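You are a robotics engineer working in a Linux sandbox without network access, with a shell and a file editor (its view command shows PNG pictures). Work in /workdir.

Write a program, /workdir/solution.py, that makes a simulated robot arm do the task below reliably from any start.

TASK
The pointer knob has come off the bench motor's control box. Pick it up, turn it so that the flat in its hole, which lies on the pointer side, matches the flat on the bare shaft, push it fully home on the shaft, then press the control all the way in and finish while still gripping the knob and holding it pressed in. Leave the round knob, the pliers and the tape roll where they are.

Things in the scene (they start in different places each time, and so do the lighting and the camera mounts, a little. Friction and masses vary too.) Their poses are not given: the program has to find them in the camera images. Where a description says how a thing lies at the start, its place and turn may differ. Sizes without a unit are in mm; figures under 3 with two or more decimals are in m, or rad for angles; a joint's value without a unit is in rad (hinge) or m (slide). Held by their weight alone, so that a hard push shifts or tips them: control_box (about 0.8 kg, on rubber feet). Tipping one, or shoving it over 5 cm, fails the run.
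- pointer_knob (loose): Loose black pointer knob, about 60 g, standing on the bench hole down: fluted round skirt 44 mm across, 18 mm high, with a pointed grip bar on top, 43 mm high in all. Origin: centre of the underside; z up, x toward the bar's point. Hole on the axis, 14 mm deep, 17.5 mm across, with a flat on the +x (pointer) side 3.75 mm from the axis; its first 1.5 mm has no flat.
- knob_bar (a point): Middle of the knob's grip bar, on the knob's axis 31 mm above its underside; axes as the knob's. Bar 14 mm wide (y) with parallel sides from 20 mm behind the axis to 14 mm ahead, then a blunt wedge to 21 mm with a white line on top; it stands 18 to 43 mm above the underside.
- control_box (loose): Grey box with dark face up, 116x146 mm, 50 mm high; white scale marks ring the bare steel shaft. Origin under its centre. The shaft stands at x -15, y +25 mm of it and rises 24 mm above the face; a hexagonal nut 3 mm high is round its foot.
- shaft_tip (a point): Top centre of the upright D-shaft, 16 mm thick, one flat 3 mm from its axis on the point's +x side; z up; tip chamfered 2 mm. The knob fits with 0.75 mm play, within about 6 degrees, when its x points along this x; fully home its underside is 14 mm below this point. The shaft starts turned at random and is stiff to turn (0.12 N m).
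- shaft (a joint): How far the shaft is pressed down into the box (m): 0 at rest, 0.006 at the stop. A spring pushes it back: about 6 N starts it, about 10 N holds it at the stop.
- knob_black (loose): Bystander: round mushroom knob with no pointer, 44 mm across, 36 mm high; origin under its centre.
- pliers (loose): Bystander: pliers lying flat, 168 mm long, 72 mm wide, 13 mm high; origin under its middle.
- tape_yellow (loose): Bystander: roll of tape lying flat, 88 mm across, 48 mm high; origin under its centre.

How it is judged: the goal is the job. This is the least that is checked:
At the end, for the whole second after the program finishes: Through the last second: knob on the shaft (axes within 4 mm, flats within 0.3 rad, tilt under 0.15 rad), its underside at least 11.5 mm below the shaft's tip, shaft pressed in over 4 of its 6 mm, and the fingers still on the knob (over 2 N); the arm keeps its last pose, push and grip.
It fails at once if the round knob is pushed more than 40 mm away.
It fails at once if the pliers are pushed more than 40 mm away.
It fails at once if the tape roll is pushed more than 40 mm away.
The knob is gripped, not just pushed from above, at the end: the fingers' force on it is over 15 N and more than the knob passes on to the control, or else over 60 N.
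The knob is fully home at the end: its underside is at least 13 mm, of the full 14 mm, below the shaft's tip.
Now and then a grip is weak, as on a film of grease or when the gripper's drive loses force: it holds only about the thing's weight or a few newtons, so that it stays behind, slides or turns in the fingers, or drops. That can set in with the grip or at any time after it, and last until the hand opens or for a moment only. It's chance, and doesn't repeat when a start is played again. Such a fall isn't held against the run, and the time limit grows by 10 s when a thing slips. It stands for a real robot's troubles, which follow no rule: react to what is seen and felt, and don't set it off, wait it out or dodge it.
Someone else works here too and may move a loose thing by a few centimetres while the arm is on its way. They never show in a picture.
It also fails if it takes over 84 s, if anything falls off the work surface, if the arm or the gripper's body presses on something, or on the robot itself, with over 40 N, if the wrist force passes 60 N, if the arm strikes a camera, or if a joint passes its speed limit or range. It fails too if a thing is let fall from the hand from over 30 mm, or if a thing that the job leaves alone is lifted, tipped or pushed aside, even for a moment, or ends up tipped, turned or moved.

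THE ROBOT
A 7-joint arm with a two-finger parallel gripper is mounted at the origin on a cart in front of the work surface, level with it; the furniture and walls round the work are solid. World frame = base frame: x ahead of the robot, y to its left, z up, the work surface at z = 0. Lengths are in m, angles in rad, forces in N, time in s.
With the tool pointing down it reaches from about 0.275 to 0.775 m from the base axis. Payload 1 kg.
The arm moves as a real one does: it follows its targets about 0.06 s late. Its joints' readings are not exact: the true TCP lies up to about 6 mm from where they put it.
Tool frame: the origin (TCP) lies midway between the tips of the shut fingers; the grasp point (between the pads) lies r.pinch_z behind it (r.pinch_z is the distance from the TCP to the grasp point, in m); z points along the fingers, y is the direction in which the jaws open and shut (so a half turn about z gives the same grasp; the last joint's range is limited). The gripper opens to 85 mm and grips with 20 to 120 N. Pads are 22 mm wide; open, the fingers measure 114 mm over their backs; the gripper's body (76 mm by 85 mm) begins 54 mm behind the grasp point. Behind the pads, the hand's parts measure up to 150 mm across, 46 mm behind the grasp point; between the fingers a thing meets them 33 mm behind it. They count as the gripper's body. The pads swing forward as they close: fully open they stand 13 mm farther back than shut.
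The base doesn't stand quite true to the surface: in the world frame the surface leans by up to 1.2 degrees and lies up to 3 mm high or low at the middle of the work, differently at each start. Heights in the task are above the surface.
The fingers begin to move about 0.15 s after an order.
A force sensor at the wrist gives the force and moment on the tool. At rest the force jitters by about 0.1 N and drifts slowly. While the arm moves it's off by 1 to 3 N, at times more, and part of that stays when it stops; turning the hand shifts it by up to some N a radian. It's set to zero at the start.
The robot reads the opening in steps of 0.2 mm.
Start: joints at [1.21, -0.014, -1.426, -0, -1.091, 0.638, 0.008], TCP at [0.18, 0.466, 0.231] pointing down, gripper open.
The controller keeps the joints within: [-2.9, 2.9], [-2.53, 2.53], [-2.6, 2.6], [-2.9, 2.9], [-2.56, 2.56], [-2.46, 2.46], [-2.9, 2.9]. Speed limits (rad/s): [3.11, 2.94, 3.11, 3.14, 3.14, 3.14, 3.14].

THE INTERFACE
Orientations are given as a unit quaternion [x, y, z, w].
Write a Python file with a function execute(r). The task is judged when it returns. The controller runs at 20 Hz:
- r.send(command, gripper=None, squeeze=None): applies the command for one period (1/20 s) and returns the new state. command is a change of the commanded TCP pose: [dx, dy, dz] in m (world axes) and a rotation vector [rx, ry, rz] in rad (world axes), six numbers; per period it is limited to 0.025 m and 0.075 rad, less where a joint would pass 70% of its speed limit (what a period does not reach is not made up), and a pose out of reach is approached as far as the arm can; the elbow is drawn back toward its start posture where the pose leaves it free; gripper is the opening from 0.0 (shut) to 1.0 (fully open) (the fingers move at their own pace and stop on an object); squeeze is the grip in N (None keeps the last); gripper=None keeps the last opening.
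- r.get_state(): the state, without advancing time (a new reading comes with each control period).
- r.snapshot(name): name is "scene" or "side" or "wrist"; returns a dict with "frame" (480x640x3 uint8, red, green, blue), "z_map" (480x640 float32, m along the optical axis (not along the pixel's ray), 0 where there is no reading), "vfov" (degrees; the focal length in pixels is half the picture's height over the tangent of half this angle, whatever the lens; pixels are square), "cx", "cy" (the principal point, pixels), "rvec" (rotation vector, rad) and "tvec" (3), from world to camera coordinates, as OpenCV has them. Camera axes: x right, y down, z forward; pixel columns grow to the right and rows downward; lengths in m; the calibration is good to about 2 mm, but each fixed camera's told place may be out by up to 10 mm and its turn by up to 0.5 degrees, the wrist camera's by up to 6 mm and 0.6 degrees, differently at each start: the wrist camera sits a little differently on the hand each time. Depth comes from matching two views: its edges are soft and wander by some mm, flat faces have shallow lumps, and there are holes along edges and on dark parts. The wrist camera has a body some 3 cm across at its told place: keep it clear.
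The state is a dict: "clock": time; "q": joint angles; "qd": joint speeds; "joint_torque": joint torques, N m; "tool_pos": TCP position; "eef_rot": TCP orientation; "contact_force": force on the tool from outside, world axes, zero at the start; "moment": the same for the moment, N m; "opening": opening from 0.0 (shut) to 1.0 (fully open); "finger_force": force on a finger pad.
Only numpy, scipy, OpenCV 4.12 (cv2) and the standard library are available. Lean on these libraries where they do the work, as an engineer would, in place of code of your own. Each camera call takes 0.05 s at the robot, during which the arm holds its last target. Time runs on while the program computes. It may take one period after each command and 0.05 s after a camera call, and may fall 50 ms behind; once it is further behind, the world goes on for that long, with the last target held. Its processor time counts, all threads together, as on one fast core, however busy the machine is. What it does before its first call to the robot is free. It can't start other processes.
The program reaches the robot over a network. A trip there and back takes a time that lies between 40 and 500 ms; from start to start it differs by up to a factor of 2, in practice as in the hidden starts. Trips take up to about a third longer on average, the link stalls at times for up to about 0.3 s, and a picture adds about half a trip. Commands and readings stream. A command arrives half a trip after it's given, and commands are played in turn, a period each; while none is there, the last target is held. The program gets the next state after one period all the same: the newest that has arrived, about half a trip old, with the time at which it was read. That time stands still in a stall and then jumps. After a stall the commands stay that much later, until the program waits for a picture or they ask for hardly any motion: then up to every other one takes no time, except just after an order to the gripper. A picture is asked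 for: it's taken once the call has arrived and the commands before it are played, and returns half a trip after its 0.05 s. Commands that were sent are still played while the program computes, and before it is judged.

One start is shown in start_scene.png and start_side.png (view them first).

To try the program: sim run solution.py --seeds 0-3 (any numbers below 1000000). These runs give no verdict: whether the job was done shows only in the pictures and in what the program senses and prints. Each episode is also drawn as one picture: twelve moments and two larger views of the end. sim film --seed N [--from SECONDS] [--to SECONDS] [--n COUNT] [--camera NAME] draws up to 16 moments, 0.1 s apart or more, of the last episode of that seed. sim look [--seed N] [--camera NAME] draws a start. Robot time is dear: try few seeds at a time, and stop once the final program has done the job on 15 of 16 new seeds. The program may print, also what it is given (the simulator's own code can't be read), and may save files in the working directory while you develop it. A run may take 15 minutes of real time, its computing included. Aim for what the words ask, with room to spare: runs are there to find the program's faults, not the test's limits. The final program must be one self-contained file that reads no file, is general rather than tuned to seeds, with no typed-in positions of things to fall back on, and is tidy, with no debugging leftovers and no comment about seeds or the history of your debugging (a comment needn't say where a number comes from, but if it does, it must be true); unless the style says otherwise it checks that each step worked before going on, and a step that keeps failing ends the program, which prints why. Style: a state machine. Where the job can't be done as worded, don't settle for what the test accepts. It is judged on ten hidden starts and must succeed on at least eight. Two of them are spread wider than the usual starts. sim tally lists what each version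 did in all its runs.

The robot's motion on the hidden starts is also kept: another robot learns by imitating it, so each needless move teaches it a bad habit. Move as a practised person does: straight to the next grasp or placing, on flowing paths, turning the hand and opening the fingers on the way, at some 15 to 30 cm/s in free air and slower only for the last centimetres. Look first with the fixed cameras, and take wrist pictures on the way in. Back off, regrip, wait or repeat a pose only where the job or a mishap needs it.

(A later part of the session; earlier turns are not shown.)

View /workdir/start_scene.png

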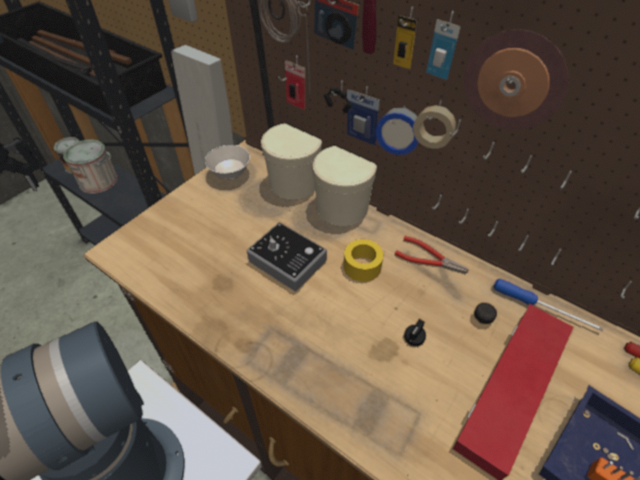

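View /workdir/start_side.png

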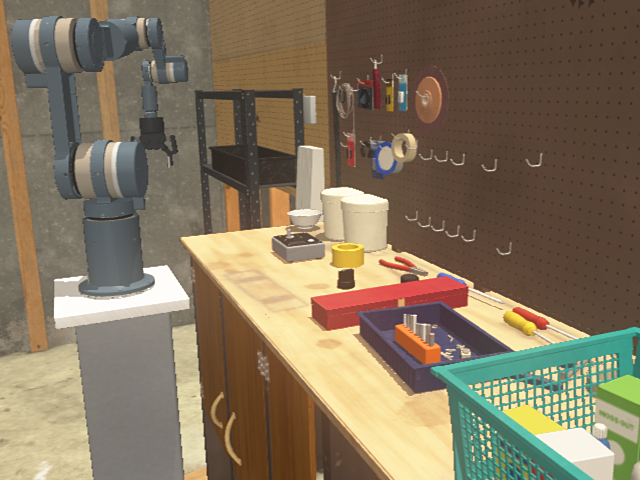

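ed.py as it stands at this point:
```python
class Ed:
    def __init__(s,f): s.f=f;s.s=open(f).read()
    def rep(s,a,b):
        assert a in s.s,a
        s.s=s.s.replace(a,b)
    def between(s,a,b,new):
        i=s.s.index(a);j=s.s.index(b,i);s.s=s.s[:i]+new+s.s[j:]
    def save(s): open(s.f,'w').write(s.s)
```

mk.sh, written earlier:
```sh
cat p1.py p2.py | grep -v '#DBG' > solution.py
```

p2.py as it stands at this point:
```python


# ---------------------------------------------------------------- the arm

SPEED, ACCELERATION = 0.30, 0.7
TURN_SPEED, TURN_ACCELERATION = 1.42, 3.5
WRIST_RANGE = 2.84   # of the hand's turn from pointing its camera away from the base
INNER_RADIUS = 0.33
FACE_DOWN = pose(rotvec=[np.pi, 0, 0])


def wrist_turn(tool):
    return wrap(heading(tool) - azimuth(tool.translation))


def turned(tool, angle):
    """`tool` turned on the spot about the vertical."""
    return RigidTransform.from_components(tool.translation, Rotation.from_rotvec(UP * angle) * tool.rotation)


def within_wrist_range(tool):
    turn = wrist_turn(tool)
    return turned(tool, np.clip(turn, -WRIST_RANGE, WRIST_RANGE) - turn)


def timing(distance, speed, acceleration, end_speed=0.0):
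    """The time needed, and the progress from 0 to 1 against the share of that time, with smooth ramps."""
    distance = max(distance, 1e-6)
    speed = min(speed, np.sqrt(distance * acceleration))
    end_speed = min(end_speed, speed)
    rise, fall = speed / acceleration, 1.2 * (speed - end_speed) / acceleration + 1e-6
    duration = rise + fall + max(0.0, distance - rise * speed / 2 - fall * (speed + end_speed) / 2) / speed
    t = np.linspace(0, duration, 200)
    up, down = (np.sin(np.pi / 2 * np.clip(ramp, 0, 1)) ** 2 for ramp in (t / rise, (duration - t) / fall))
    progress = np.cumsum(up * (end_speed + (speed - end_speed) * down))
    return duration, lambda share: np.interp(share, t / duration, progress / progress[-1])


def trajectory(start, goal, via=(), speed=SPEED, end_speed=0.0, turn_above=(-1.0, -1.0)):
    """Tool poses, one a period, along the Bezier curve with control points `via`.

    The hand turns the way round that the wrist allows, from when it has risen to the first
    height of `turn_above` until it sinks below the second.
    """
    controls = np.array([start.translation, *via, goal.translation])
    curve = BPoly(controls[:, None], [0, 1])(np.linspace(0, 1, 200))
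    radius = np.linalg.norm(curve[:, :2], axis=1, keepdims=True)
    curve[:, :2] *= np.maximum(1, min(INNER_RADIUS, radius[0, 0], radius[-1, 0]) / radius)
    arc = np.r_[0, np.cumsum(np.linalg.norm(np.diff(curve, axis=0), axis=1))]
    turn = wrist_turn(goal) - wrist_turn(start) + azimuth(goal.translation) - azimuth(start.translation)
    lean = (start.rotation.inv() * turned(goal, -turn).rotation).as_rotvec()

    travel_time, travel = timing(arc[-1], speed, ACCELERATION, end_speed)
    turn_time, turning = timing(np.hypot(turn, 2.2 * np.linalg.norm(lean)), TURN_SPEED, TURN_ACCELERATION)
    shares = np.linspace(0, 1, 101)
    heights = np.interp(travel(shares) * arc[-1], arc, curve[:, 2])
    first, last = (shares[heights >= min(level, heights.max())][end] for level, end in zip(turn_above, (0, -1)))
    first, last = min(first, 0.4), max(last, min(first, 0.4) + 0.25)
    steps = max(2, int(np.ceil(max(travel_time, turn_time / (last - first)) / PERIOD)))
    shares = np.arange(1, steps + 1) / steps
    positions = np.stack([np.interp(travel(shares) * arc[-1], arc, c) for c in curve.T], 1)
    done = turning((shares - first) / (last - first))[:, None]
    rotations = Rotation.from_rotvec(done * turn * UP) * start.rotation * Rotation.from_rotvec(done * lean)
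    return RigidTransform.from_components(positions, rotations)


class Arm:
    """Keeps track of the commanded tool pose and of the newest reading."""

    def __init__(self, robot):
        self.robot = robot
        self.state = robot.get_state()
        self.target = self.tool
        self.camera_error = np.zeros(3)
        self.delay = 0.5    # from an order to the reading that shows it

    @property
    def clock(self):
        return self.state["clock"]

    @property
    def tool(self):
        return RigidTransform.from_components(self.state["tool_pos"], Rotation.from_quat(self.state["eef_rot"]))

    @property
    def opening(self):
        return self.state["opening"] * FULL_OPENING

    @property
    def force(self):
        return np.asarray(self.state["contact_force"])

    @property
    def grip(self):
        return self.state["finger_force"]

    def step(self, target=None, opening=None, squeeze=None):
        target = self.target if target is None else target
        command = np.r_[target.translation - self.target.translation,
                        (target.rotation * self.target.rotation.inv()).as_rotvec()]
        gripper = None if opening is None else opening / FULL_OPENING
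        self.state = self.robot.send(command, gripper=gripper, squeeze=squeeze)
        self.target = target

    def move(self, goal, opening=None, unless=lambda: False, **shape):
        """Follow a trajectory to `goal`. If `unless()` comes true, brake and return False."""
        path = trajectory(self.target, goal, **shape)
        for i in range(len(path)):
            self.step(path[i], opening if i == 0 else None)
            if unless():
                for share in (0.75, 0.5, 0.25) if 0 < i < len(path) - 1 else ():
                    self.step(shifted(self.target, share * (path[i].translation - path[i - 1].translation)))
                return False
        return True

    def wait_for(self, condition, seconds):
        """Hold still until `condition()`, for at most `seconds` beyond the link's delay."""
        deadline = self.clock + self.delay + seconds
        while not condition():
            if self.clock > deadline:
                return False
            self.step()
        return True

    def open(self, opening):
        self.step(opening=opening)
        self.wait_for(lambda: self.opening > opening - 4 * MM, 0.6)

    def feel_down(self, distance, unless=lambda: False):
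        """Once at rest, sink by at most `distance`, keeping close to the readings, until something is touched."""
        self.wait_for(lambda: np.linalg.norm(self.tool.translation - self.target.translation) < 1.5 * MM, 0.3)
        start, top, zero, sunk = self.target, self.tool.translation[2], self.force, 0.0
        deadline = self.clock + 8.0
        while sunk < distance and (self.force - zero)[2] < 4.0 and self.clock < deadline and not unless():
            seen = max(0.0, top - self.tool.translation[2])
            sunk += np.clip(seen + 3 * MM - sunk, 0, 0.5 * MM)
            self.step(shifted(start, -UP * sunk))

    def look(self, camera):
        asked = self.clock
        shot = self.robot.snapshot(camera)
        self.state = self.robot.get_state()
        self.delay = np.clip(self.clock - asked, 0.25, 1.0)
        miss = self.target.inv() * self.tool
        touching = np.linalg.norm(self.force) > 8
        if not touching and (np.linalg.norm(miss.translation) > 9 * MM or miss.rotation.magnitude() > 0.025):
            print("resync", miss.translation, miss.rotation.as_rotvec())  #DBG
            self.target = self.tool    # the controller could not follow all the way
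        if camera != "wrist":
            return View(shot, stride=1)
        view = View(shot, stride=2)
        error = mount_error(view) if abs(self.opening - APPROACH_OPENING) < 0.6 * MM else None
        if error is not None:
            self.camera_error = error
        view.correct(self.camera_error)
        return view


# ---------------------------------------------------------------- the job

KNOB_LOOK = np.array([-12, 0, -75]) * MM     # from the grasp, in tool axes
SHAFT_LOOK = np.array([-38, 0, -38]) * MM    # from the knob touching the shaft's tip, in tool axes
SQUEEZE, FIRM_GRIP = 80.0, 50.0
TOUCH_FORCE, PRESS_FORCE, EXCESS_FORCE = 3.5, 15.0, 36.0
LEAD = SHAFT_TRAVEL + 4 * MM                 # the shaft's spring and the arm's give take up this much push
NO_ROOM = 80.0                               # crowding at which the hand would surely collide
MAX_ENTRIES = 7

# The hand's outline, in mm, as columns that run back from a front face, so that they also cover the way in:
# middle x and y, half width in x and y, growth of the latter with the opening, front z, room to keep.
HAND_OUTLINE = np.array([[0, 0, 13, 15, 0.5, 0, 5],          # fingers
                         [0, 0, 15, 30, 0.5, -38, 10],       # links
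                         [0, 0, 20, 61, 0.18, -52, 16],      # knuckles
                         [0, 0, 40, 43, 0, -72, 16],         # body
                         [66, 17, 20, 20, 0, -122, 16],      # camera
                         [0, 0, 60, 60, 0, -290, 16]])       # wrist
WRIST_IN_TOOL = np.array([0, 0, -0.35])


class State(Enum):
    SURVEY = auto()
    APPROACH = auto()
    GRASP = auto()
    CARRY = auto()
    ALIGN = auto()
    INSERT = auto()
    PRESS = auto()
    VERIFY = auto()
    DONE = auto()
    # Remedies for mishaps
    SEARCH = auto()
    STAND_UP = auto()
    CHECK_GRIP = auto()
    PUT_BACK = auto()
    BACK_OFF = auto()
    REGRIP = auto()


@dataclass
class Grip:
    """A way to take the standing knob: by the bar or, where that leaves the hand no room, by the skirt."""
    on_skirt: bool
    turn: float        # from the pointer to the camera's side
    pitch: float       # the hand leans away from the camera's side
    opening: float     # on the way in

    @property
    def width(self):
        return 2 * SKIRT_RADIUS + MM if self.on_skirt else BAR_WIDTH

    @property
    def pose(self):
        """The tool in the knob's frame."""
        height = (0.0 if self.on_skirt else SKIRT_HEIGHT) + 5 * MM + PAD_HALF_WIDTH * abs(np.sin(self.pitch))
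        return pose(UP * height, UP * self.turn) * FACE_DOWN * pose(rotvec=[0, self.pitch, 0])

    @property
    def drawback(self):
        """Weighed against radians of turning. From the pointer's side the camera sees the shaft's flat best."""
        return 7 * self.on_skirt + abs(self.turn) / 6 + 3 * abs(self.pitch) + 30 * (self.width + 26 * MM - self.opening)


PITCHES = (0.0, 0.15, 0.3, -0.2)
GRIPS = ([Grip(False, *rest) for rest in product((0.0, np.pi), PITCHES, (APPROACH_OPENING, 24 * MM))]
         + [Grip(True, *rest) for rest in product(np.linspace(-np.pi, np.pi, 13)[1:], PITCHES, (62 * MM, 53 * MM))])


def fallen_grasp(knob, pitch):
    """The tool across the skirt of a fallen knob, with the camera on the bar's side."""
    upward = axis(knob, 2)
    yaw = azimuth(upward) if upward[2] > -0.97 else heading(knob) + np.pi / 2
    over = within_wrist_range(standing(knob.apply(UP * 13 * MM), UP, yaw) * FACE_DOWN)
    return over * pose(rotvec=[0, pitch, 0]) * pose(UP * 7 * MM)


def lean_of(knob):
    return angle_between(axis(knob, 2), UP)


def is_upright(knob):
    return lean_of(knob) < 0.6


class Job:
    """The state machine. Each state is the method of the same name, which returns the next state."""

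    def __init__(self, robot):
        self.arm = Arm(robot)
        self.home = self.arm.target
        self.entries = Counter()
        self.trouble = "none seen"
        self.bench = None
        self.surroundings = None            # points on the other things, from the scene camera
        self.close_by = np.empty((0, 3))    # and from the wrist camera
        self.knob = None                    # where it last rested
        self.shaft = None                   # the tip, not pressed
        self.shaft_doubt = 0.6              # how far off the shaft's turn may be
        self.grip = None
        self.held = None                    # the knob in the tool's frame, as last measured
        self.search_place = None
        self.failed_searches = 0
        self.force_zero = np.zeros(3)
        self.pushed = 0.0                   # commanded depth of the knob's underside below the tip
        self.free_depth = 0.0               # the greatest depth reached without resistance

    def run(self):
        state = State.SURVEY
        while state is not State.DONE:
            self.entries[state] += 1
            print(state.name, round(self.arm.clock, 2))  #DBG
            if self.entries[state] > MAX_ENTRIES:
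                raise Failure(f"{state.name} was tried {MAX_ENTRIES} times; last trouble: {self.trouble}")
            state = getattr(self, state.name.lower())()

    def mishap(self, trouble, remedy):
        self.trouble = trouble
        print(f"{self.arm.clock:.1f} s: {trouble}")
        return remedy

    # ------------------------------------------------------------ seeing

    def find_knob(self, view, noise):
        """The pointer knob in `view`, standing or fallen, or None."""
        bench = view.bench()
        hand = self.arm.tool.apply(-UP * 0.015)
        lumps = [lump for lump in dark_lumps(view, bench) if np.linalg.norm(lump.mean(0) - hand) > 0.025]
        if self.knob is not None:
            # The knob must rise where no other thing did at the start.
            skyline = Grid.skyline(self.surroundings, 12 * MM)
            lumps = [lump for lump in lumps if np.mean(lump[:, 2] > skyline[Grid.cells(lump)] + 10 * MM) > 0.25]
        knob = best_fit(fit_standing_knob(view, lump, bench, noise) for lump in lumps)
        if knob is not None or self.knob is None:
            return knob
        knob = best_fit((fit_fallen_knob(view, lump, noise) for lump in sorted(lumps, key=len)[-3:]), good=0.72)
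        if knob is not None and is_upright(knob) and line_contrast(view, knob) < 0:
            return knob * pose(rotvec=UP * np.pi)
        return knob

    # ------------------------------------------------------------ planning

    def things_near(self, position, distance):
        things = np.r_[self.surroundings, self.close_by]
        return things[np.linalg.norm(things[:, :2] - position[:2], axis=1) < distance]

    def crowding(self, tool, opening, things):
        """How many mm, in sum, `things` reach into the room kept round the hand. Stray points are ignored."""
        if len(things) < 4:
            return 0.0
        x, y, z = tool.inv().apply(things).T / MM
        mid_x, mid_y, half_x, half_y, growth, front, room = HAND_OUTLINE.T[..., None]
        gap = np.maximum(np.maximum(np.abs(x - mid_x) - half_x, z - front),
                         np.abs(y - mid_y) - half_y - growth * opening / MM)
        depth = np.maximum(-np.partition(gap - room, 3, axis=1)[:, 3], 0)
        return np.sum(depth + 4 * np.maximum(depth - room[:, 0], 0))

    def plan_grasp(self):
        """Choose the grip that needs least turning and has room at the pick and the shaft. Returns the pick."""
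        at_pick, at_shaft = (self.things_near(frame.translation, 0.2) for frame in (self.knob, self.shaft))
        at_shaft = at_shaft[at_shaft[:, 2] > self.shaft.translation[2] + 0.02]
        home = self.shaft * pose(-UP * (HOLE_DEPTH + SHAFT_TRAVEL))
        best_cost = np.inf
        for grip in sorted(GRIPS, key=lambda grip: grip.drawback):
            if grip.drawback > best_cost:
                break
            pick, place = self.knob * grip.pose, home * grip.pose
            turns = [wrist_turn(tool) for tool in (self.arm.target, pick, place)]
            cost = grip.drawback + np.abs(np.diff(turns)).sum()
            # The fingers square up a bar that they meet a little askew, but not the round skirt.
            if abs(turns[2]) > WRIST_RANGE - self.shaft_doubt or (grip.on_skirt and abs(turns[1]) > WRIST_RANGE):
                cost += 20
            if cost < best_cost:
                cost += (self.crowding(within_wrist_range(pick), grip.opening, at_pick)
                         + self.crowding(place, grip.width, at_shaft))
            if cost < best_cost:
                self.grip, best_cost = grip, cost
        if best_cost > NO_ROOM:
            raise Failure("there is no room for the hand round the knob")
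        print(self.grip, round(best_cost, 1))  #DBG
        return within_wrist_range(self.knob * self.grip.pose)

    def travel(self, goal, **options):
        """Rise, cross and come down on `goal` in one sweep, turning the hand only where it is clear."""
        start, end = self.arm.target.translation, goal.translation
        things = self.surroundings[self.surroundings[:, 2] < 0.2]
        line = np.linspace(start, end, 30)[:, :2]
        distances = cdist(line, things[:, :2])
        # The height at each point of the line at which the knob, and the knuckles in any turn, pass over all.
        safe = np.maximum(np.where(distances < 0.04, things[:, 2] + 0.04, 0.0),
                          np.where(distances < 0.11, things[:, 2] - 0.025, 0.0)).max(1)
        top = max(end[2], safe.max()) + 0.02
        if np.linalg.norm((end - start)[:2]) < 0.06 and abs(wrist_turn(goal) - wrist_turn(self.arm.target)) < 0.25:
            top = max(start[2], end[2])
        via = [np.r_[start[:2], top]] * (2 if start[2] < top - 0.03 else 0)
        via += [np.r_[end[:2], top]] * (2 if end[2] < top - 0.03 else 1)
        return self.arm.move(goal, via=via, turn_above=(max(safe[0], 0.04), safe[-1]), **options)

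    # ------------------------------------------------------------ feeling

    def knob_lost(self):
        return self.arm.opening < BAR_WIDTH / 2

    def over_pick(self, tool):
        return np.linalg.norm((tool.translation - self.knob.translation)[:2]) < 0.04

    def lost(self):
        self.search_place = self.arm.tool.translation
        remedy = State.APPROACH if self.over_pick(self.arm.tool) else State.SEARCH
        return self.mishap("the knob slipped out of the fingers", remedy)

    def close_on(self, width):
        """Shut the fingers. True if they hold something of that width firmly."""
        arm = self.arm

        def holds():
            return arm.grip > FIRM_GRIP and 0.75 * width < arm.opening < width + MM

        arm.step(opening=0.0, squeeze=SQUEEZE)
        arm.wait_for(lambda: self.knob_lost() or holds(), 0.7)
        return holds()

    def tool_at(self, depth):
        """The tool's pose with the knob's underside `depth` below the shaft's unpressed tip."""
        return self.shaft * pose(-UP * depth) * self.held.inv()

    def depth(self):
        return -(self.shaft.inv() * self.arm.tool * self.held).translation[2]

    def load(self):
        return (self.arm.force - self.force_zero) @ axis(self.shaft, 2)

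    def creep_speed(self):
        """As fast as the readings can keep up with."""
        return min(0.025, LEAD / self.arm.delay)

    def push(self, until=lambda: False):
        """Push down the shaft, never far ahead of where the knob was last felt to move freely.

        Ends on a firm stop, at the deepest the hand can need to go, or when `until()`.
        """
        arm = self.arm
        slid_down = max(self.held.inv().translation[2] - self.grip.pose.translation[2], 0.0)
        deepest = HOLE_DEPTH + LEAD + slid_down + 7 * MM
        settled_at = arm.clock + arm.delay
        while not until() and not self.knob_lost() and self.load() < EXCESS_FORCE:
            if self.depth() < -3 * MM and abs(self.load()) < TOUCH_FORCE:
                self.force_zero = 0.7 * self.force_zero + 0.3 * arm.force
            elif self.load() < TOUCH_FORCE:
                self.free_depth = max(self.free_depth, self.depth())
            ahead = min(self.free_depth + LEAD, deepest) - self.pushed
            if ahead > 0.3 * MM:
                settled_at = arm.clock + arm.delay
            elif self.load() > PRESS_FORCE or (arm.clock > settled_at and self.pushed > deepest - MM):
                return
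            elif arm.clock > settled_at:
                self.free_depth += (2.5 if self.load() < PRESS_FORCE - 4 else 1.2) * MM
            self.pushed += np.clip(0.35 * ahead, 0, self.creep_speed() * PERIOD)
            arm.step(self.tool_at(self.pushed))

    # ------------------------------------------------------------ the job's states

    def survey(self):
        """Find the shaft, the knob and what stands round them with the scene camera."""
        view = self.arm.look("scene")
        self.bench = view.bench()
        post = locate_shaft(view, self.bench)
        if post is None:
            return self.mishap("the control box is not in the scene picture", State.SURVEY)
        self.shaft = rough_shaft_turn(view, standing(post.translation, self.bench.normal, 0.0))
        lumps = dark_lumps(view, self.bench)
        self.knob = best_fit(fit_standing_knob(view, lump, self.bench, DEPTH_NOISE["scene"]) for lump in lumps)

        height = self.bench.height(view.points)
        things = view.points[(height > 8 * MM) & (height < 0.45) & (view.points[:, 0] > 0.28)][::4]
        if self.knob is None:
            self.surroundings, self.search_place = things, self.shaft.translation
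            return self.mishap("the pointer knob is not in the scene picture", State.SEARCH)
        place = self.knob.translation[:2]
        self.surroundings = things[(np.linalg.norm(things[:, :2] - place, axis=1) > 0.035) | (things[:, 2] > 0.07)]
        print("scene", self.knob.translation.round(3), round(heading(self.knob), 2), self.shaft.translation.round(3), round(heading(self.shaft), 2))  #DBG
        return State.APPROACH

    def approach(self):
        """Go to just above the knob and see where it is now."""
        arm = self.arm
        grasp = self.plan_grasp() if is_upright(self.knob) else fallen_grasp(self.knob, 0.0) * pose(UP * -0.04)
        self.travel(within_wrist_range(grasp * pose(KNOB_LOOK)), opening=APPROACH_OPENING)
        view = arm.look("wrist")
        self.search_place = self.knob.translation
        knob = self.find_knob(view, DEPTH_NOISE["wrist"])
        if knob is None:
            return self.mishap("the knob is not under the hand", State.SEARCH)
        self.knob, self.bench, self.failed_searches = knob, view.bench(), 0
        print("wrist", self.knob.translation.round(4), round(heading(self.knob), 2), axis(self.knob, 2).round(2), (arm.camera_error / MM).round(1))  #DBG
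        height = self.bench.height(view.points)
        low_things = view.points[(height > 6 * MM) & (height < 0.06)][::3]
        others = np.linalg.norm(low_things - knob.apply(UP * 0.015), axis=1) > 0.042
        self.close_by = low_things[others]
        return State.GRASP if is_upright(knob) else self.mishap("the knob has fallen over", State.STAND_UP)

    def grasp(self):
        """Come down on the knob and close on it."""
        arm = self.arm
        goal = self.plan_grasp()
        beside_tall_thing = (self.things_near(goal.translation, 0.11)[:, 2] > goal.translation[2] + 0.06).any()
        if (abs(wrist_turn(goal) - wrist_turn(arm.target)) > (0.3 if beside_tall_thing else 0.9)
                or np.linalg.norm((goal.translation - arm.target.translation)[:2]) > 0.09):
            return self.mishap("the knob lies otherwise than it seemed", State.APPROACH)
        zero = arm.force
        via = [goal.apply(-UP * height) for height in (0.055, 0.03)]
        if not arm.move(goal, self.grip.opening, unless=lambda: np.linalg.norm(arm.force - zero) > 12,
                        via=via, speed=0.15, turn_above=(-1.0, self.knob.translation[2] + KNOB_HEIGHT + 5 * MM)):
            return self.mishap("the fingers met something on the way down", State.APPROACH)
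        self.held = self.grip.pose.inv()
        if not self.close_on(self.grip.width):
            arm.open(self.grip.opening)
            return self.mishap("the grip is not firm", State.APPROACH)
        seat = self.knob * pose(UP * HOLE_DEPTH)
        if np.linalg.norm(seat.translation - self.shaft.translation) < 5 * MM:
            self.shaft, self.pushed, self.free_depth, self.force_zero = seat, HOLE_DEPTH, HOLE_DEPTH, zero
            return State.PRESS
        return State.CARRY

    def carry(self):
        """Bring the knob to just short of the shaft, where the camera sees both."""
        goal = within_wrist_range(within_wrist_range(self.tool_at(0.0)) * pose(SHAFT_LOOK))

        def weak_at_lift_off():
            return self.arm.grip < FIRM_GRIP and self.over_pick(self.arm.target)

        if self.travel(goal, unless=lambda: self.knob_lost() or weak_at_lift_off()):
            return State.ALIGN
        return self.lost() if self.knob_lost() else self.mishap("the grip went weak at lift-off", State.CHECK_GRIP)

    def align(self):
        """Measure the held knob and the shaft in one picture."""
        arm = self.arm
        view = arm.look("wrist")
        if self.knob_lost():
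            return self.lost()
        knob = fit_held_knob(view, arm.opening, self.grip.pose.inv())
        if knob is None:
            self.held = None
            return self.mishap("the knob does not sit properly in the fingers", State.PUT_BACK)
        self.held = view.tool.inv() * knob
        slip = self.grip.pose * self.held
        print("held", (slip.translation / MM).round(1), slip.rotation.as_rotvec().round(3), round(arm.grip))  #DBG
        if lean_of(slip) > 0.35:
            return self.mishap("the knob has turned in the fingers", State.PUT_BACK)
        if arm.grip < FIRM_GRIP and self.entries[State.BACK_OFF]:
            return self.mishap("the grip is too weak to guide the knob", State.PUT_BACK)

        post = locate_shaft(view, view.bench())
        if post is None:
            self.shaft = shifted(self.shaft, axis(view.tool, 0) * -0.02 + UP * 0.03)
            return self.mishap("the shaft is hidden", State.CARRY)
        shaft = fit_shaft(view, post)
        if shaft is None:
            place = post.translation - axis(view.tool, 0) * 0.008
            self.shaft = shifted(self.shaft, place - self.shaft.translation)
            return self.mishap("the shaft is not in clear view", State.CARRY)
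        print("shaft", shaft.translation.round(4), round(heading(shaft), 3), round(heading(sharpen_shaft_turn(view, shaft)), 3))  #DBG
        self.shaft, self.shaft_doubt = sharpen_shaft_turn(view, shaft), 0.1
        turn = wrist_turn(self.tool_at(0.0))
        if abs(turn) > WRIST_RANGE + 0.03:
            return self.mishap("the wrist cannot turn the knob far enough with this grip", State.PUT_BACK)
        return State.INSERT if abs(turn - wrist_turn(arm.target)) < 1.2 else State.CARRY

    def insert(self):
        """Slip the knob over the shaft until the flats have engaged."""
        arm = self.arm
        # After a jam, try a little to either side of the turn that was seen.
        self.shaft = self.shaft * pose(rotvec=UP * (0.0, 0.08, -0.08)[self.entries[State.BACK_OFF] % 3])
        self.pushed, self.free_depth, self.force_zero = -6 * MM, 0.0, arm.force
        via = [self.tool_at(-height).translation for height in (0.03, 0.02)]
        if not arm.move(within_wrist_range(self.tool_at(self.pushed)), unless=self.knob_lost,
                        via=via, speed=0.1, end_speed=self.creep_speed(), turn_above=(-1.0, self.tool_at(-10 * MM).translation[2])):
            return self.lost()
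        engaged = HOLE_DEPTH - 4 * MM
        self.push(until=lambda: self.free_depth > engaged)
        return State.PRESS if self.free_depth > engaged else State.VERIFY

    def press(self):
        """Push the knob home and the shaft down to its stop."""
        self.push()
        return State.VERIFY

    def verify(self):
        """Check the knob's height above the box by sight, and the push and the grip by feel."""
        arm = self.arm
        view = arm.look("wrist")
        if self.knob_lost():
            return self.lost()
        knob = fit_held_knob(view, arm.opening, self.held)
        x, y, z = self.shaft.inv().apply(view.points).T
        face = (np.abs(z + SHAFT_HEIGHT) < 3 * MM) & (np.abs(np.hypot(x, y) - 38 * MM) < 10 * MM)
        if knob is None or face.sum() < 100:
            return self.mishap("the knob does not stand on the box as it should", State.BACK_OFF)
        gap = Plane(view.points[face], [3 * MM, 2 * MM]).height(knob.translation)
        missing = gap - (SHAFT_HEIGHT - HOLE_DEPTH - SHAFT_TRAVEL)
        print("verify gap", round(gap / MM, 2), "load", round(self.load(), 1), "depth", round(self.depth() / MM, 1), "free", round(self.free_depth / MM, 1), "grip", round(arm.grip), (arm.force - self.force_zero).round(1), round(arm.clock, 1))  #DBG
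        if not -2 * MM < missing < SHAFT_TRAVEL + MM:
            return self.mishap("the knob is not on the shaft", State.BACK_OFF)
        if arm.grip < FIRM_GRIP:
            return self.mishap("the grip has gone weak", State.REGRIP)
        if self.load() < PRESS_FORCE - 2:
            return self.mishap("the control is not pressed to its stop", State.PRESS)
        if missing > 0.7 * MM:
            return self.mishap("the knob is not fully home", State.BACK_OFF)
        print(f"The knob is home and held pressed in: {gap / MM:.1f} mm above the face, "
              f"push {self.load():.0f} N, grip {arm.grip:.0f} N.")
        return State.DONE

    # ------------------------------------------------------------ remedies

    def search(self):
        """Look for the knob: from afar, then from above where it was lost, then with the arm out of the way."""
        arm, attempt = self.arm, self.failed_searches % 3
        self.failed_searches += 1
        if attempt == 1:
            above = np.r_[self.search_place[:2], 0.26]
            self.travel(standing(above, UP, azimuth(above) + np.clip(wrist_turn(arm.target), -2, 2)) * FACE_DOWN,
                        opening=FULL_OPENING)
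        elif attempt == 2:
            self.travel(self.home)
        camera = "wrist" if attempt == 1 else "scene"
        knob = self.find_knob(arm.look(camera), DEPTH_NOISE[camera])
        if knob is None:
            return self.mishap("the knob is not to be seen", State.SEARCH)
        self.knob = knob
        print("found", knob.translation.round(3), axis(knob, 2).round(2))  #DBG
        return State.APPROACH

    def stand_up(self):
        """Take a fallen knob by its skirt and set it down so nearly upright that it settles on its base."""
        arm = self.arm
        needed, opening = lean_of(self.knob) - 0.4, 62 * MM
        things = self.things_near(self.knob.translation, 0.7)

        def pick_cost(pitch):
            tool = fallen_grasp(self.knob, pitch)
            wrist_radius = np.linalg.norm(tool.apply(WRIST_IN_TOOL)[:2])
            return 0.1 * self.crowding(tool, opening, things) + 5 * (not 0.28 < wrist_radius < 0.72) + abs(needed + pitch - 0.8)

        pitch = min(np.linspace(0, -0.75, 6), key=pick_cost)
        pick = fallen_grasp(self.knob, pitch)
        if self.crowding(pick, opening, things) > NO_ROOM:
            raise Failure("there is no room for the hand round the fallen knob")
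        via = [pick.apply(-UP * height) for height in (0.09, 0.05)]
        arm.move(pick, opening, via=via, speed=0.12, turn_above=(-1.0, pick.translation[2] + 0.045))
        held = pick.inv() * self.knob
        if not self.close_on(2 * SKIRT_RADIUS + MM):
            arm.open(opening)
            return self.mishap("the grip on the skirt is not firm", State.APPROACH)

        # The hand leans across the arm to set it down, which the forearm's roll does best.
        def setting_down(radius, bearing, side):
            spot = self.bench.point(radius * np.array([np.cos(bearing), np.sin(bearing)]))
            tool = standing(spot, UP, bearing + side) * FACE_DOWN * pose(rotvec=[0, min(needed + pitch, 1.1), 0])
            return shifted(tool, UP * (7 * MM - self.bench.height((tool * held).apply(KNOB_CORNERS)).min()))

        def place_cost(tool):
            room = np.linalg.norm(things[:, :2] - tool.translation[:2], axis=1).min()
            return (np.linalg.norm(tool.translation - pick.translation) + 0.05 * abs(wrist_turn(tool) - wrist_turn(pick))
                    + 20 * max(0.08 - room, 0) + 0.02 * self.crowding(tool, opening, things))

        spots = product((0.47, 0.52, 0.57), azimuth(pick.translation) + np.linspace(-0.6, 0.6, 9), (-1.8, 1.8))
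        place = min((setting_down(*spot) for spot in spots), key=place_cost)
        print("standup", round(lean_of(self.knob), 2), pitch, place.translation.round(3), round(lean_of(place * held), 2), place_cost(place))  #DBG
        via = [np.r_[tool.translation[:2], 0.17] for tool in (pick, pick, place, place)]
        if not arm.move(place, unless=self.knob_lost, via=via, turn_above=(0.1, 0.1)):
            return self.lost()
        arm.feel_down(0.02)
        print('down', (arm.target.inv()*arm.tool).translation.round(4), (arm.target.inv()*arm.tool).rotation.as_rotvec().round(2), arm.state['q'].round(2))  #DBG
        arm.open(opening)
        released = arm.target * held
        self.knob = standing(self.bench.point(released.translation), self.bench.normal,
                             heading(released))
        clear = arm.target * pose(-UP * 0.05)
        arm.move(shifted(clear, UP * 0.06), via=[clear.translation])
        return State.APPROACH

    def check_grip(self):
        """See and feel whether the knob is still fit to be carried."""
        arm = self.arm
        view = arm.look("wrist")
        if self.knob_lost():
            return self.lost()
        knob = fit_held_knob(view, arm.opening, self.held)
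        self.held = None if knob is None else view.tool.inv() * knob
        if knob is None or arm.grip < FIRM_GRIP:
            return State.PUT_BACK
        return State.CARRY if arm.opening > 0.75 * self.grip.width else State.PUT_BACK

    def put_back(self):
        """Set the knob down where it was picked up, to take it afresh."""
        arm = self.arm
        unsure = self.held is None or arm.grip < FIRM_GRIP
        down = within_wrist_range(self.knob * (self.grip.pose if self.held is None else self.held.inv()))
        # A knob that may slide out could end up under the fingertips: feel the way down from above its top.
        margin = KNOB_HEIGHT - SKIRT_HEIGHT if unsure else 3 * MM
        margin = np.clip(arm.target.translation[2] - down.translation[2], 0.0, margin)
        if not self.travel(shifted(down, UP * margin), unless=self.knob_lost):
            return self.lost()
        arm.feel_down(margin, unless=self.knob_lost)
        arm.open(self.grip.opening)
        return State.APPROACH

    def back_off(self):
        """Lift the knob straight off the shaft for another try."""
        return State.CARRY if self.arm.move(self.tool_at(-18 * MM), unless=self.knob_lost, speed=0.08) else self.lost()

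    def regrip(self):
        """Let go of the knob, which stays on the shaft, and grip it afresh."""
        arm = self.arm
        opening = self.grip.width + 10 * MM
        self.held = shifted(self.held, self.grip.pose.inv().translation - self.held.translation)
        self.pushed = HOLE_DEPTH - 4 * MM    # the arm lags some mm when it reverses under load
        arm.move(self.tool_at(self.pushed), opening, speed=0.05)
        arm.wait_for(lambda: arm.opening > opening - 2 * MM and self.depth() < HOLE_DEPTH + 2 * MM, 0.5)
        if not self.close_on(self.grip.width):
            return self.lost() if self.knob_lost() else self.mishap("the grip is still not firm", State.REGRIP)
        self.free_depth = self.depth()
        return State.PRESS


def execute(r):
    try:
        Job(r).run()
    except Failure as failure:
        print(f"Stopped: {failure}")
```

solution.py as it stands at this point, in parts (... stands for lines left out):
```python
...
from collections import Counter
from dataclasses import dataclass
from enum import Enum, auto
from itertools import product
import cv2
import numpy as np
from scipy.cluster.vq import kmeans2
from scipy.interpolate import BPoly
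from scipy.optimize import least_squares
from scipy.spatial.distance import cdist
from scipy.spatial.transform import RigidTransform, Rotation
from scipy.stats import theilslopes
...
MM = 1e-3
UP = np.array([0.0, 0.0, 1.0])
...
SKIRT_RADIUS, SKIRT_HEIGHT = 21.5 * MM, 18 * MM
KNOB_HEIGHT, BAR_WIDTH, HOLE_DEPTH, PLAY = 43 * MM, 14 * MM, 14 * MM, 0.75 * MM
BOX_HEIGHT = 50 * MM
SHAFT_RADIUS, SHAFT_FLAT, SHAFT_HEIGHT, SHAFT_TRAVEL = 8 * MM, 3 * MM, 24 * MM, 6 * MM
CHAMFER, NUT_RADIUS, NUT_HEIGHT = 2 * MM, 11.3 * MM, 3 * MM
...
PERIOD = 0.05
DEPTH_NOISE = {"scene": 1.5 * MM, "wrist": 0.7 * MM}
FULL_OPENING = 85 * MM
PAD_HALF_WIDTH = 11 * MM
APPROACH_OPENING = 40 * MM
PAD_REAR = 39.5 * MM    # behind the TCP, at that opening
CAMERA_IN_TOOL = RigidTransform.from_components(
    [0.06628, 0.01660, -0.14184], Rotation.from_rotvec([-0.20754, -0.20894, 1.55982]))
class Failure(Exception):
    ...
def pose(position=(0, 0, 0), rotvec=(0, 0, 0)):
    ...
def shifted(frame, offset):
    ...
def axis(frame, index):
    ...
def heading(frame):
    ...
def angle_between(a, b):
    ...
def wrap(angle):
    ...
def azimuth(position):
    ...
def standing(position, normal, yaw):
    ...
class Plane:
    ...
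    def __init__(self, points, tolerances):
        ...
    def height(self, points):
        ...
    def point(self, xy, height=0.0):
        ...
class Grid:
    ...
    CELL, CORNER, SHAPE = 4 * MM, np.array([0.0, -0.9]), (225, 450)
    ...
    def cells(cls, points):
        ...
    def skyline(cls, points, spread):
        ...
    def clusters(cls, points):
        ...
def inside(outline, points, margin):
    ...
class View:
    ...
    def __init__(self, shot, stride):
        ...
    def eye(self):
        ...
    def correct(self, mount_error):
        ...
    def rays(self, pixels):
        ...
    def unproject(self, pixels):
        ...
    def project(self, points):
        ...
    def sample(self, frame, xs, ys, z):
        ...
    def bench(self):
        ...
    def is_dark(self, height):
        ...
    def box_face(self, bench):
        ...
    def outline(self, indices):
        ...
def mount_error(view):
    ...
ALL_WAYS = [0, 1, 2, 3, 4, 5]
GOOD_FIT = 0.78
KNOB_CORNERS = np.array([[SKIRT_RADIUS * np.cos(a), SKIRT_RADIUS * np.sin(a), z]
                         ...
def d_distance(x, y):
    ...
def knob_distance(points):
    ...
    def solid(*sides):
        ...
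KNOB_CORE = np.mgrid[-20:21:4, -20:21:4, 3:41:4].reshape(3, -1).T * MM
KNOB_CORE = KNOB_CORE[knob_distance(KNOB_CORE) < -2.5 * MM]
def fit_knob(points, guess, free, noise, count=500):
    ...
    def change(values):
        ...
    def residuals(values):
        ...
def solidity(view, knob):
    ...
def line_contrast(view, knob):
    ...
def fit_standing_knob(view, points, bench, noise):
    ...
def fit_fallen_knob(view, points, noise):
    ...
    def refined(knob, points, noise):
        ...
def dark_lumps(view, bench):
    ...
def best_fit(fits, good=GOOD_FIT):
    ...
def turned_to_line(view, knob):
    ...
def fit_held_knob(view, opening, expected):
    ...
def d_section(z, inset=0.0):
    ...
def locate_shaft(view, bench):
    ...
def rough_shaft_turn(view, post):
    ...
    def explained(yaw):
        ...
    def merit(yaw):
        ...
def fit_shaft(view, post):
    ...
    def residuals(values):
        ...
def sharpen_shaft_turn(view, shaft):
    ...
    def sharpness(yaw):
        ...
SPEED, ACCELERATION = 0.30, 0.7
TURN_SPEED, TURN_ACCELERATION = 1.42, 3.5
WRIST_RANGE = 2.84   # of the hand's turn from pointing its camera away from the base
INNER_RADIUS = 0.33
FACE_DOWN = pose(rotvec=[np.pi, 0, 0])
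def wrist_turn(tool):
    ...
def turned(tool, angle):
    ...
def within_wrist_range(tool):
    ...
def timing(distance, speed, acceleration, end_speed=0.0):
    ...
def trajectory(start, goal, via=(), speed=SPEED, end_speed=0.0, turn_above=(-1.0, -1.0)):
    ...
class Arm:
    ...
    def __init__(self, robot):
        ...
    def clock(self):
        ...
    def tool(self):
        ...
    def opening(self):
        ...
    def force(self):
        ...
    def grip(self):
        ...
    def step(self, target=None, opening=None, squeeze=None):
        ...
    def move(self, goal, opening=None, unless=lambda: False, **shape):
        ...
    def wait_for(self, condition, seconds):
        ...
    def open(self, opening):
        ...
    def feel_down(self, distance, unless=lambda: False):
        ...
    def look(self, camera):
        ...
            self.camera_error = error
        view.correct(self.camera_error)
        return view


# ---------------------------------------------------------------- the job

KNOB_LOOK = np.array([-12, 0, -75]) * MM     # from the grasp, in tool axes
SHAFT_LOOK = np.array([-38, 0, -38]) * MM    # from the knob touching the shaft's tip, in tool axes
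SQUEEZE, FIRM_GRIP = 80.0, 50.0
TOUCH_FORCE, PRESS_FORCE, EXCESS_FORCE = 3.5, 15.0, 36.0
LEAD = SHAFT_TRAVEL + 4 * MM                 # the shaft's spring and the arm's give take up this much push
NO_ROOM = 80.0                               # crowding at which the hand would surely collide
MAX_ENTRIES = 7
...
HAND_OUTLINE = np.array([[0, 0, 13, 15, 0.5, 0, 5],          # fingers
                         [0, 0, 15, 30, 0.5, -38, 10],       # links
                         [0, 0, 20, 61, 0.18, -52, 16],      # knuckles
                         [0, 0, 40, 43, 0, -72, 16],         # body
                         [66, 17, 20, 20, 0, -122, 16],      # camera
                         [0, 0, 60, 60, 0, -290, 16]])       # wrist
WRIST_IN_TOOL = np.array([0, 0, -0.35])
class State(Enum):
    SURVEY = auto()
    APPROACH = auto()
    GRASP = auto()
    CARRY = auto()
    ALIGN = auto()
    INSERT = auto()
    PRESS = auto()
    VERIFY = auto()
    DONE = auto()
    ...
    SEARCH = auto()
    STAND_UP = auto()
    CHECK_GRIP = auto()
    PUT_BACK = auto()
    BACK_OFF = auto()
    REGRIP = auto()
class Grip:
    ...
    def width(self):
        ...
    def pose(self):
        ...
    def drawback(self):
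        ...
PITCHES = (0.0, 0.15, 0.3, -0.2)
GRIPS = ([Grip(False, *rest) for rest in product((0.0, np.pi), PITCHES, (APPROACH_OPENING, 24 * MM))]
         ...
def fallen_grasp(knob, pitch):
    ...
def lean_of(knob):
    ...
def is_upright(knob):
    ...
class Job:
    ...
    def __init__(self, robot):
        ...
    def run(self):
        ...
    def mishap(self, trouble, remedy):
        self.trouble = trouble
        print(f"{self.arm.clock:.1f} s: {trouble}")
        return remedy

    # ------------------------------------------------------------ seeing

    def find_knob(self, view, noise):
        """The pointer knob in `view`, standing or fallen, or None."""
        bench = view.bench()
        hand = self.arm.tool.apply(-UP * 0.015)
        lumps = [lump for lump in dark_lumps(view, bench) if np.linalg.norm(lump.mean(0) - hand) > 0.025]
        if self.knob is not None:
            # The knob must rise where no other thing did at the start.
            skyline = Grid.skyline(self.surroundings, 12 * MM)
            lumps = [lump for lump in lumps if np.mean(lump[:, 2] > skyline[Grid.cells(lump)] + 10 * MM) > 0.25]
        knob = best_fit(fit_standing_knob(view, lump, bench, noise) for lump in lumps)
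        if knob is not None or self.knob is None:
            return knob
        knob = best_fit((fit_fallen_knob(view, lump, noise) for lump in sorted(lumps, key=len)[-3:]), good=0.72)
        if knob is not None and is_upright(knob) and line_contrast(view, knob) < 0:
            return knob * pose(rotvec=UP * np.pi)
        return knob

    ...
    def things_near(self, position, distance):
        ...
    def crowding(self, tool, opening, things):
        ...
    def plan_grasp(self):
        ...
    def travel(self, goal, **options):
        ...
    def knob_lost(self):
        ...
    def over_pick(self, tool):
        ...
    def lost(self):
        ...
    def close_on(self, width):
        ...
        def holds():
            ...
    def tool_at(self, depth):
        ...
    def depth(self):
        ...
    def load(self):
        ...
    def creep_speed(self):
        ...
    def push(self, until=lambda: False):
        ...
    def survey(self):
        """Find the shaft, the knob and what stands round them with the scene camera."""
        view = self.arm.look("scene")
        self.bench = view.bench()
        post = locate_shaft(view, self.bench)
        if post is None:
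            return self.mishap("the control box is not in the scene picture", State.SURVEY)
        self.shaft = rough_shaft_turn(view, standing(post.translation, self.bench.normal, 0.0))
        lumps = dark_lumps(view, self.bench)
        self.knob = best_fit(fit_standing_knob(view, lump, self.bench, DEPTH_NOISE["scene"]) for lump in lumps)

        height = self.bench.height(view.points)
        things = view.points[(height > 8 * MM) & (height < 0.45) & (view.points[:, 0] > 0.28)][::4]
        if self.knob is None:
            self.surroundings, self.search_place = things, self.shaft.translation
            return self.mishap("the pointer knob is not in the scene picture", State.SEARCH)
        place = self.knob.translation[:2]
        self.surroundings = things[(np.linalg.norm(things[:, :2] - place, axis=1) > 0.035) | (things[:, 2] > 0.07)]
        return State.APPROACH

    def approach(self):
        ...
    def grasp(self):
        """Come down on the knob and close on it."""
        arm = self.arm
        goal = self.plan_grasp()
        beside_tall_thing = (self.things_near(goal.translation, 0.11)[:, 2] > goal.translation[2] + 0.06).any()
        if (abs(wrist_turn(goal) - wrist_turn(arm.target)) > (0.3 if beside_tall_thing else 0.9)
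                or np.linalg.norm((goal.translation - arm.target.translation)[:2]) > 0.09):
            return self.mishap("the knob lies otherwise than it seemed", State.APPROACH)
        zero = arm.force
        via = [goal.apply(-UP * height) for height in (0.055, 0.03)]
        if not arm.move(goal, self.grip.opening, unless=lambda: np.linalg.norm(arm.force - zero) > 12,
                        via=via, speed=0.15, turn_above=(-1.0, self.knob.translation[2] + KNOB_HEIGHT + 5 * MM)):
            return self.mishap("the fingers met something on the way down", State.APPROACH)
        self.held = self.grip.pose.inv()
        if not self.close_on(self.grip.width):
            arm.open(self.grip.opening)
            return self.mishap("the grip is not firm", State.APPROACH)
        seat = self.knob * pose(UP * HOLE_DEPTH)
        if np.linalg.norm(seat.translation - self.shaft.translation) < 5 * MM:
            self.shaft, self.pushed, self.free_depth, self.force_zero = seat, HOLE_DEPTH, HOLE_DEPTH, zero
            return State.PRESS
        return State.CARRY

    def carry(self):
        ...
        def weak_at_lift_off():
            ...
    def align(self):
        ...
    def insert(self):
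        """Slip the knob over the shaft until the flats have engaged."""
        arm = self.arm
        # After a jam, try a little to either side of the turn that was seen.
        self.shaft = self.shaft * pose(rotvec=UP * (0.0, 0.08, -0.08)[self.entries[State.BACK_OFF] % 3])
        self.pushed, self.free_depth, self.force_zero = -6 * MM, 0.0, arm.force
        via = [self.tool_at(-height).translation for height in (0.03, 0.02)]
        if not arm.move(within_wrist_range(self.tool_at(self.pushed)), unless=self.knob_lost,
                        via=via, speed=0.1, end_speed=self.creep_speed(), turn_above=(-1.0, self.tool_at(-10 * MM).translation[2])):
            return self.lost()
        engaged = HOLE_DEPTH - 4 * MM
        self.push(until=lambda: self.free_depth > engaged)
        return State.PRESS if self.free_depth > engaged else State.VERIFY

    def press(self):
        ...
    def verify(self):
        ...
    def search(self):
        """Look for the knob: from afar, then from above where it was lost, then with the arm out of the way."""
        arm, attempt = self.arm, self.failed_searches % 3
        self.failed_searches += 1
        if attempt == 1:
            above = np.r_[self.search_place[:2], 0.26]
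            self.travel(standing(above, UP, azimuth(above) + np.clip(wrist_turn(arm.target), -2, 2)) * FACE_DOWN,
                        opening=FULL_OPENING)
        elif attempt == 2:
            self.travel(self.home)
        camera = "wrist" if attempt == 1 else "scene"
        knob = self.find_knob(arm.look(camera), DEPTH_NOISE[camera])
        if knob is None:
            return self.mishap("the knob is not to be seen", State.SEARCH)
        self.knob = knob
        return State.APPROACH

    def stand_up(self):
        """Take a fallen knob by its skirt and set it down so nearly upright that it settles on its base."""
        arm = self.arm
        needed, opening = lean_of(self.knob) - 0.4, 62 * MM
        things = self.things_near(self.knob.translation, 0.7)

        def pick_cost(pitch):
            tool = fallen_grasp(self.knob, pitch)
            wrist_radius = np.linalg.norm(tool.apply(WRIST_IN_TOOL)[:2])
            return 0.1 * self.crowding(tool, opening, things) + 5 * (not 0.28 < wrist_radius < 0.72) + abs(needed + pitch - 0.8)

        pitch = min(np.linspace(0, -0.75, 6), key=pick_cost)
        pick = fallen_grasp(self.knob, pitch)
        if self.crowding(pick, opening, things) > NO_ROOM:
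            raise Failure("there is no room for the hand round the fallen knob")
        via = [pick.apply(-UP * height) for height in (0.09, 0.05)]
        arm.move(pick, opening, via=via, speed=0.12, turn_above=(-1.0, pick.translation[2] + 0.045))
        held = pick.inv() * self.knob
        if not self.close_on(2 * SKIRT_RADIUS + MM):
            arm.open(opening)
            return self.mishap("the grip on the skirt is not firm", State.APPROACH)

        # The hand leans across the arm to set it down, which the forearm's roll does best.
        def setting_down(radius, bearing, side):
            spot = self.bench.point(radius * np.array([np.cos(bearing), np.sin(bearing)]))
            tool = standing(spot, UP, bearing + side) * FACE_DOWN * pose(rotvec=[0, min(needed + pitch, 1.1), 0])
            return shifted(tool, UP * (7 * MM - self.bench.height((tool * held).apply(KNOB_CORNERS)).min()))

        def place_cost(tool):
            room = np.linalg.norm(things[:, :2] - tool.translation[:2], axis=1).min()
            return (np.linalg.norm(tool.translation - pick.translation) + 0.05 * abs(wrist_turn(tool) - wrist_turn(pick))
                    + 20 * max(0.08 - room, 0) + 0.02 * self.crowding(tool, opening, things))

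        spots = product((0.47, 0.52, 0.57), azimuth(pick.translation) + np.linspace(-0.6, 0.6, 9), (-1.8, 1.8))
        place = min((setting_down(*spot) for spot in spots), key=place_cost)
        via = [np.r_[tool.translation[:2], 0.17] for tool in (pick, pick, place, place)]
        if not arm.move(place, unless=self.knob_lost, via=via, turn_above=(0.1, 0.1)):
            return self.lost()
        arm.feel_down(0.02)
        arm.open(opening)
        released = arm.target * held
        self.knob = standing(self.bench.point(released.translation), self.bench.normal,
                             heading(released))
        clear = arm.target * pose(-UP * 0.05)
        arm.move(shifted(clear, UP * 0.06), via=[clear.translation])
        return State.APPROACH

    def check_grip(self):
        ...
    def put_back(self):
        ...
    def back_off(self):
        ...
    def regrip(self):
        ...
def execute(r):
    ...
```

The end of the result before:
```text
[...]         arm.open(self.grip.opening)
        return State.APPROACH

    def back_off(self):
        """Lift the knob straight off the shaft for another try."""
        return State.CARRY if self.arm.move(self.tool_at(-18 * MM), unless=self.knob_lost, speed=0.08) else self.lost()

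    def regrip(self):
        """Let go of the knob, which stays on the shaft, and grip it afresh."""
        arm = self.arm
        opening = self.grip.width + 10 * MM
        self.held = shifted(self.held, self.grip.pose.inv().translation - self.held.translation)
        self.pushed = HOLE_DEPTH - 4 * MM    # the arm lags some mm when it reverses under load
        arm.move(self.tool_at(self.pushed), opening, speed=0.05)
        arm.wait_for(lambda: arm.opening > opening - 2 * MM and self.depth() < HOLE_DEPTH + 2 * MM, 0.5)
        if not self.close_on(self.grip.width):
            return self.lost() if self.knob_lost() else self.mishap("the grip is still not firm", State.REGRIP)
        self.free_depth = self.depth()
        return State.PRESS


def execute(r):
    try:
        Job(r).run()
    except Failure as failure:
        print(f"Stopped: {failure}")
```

```bash
cd /workdir; python3 - <<'E'
from ed import Ed
e=Ed('p2.py')
e.between("        things = view.points[(height > 8","        print(\"scene\"",'''        self.surroundings = view.points[(height > 8 * MM) & (height < 0.45) & (view.points[:, 0] > 0.28)][::4]
        if knob is None:
            self.search_place = self.shaft.translation
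            return self.mishap("the pointer knob is not in the scene picture", State.SEARCH)
        self.note_knob(knob)
''')
e.rep("        self.knob = best_fit(fit_standing_knob(view, lump, self.bench","        knob = best_fit(fit_standing_knob(view, lump, self.bench")
e.rep("        self.knob = knob\n        print(\"found\"","        self.note_knob(knob)\n        print(\"found\"")
e.rep("    def find_knob(self",'''    def note_knob(self, knob):
        """Remember where the knob is. The first time, take it out of the surroundings."""
        if self.knob is None:
            apart = np.linalg.norm(self.surroundings[:, :2] - knob.translation[:2], axis=1) > 0.038
            self.surroundings = self.surroundings[apart | (self.surroundings[:, 2] > 0.07)]
        self.knob = knob

    def find_knob(self''')
e.rep("[-12, 0, -75]","[-18, 0, -75]");e.rep("(0.055, 0.03)]","(0.068, 0.035)]")
e.rep("""        if not arm.move(within_wrist_range(self.tool_at(self.pushed)), unless=self.knob_lost,
                        via=via, speed=0.1, end_speed=self.creep_speed(), turn_above=""","""        if not arm.move(within_wrist_range(self.tool_at(self.pushed)), unless=self.knob_lost, via=via, speed=0.1,
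                        end_speed=self.creep_speed(), turn_above=""")
e.rep("""            wrist_radius = np.linalg.norm(tool.apply(WRIST_IN_TOOL)[:2])
            return 0.1 * self.crowding(tool, opening, things) + 5 * (not 0.28 < wrist_radius < 0.72) + abs(needed + pitch - 0.8)
""","""            in_reach = 0.28 < np.linalg.norm(tool.apply(WRIST_IN_TOOL)[:2]) < 0.72
            return abs(needed + pitch - 0.8) + 0.1 * self.crowding(tool, opening, things) + 5 * (not in_reach)
""")
e.rep("""            return (np.linalg.norm(tool.translation - pick.translation) + 0.05 * abs(wrist_turn(tool) - wrist_turn(pick))
                    + 20 * max(0.08 - room, 0) + 0.02 * self.crowding(tool, opening, things))
""","""            way = np.linalg.norm(tool.translation - pick.translation) + 0.05 * abs(wrist_turn(tool) - wrist_turn(pick))
            return way + 20 * max(0.08 - room, 0) + 0.02 * self.crowding(tool, opening, things)
""")
e.rep("self.bench.normal,\n                             heading(released))","self.bench.normal, heading(released))")
e.save()
E
sh mk.sh; awk 'length>120{print FNR}' solution.py; python3 - <<'E'
import re,collections
s=open('/workdir/solution.py').read();c=collections.Counter(re.findall(r'[A-Za-z_]\w+',s))
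print([n for n in re.findall(r'def (\w+)|\b([A-Z_]{4,})\b',s) if c[n[0] or n[1]]==1], len(s.splitlines()))
E
sim run solution.py --seeds 100-107 | grep -v drawn
```

```text
[('', 'MORPH_ELLIPSE'), ('', 'CC_STAT_AREA'), ('', 'INTER_LINEAR'), ('', 'BORDER_REPLICATE'), ('', 'INTER_NEAREST'), ('', 'INTER_CUBIC'), ('', 'TM_CCOEFF'), ('', 'RETR_EXTERNAL'), ('', 'CHAIN_APPROX_NONE'), ('survey', ''), ('carry', ''), ('align', ''), ('insert', ''), ('verify', ''), ('search', ''), ('stand_up', ''), ('check_grip', ''), ('put_back', ''), ('back_off', ''), ('regrip', ''), ('execute', '')] 1185
seed 100: ran (14.97 s, 0.28 s of it while the program computed)
  peaks (forces smoothed over 0.04 s; joint_speed as a share of its limit): {'wrist_N': 18.32, 'joint_speed': 0.44}
  printed:
    The knob is home and held pressed in: 3.7 mm above the face, push 18 N, grip 83 N.
seed 101: ran (15.67 s, 0.29 s of it while the program computed)
  peaks (forces smoothed over 0.04 s; joint_speed as a share of its limit): {'wrist_N': 18.52, 'joint_speed': 0.53}
  printed:
    The knob is home and held pressed in: 3.7 mm above the face, push 18 N, grip 83 N.
seed 102: ran (14.32 s, 0.26 s of it while the program computed)
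  peaks (forces smoothed over 0.04 s; joint_speed as a share of its limit): {'wrist_N': 22.21, 'joint_speed': 0.38}; upsets: ['pointer_knob was moved 26 mm at 2.5 s']
  printed:
    The knob is home and held pressed in: 3.6 mm above the face, push 22 N, grip 83 N.
seed 103: ran (25.51 s, 0.34 s of it while the program computed)
  peaks (forces smoothed over 0.04 s; joint_speed as a share of its limit): {'wrist_N': 21.04, 'joint_speed': 0.21}; upsets: ['pointer_knob was moved 18 mm at 2.1 s']
  printed:
    5.1 s: the grip went weak at lift-off
    The knob is home and held pressed in: 3.6 mm above the face, push 20 N, grip 82 N.
seed 104: ran (17.19 s, 0.23 s of it while the program computed)
  peaks (forces smoothed over 0.04 s; joint_speed as a share of its limit): {'wrist_N': 18.88, 'joint_speed': 0.4}
  printed:
    11.8 s: the grip has gone weak
    The knob is home and held pressed in: 3.7 mm above the face, push 18 N, grip 81 N.
seed 105: ran (15.89 s, 0.24 s of it while the program computed)
  peaks (forces smoothed over 0.04 s; joint_speed as a share of its limit): {'wrist_N': 19.42, 'joint_speed': 0.35}; upsets: ['pointer_knob was moved 29 mm at 3.6 s']
  printed:
    The knob is home and held pressed in: 3.5 mm above the face, push 20 N, grip 83 N.
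seed 106: ran (12.64 s, 0.23 s of it while the program computed)
  peaks (forces smoothed over 0.04 s; joint_speed as a share of its limit): {'wrist_N': 20.37, 'joint_speed': 0.2}
  printed:
    The knob is home and held pressed in: 3.7 mm above the face, push 21 N, grip 83 N.
seed 107: ran (14.68 s, 0.29 s of it while the program computed)
  peaks (forces smoothed over 0.04 s; joint_speed as a share of its limit): {'wrist_N': 18.09, 'joint_speed': 0.29}
  printed:
    The knob is home and held pressed in: 3.7 mm above the face, push 18 N, grip 83 N.
8 run
```

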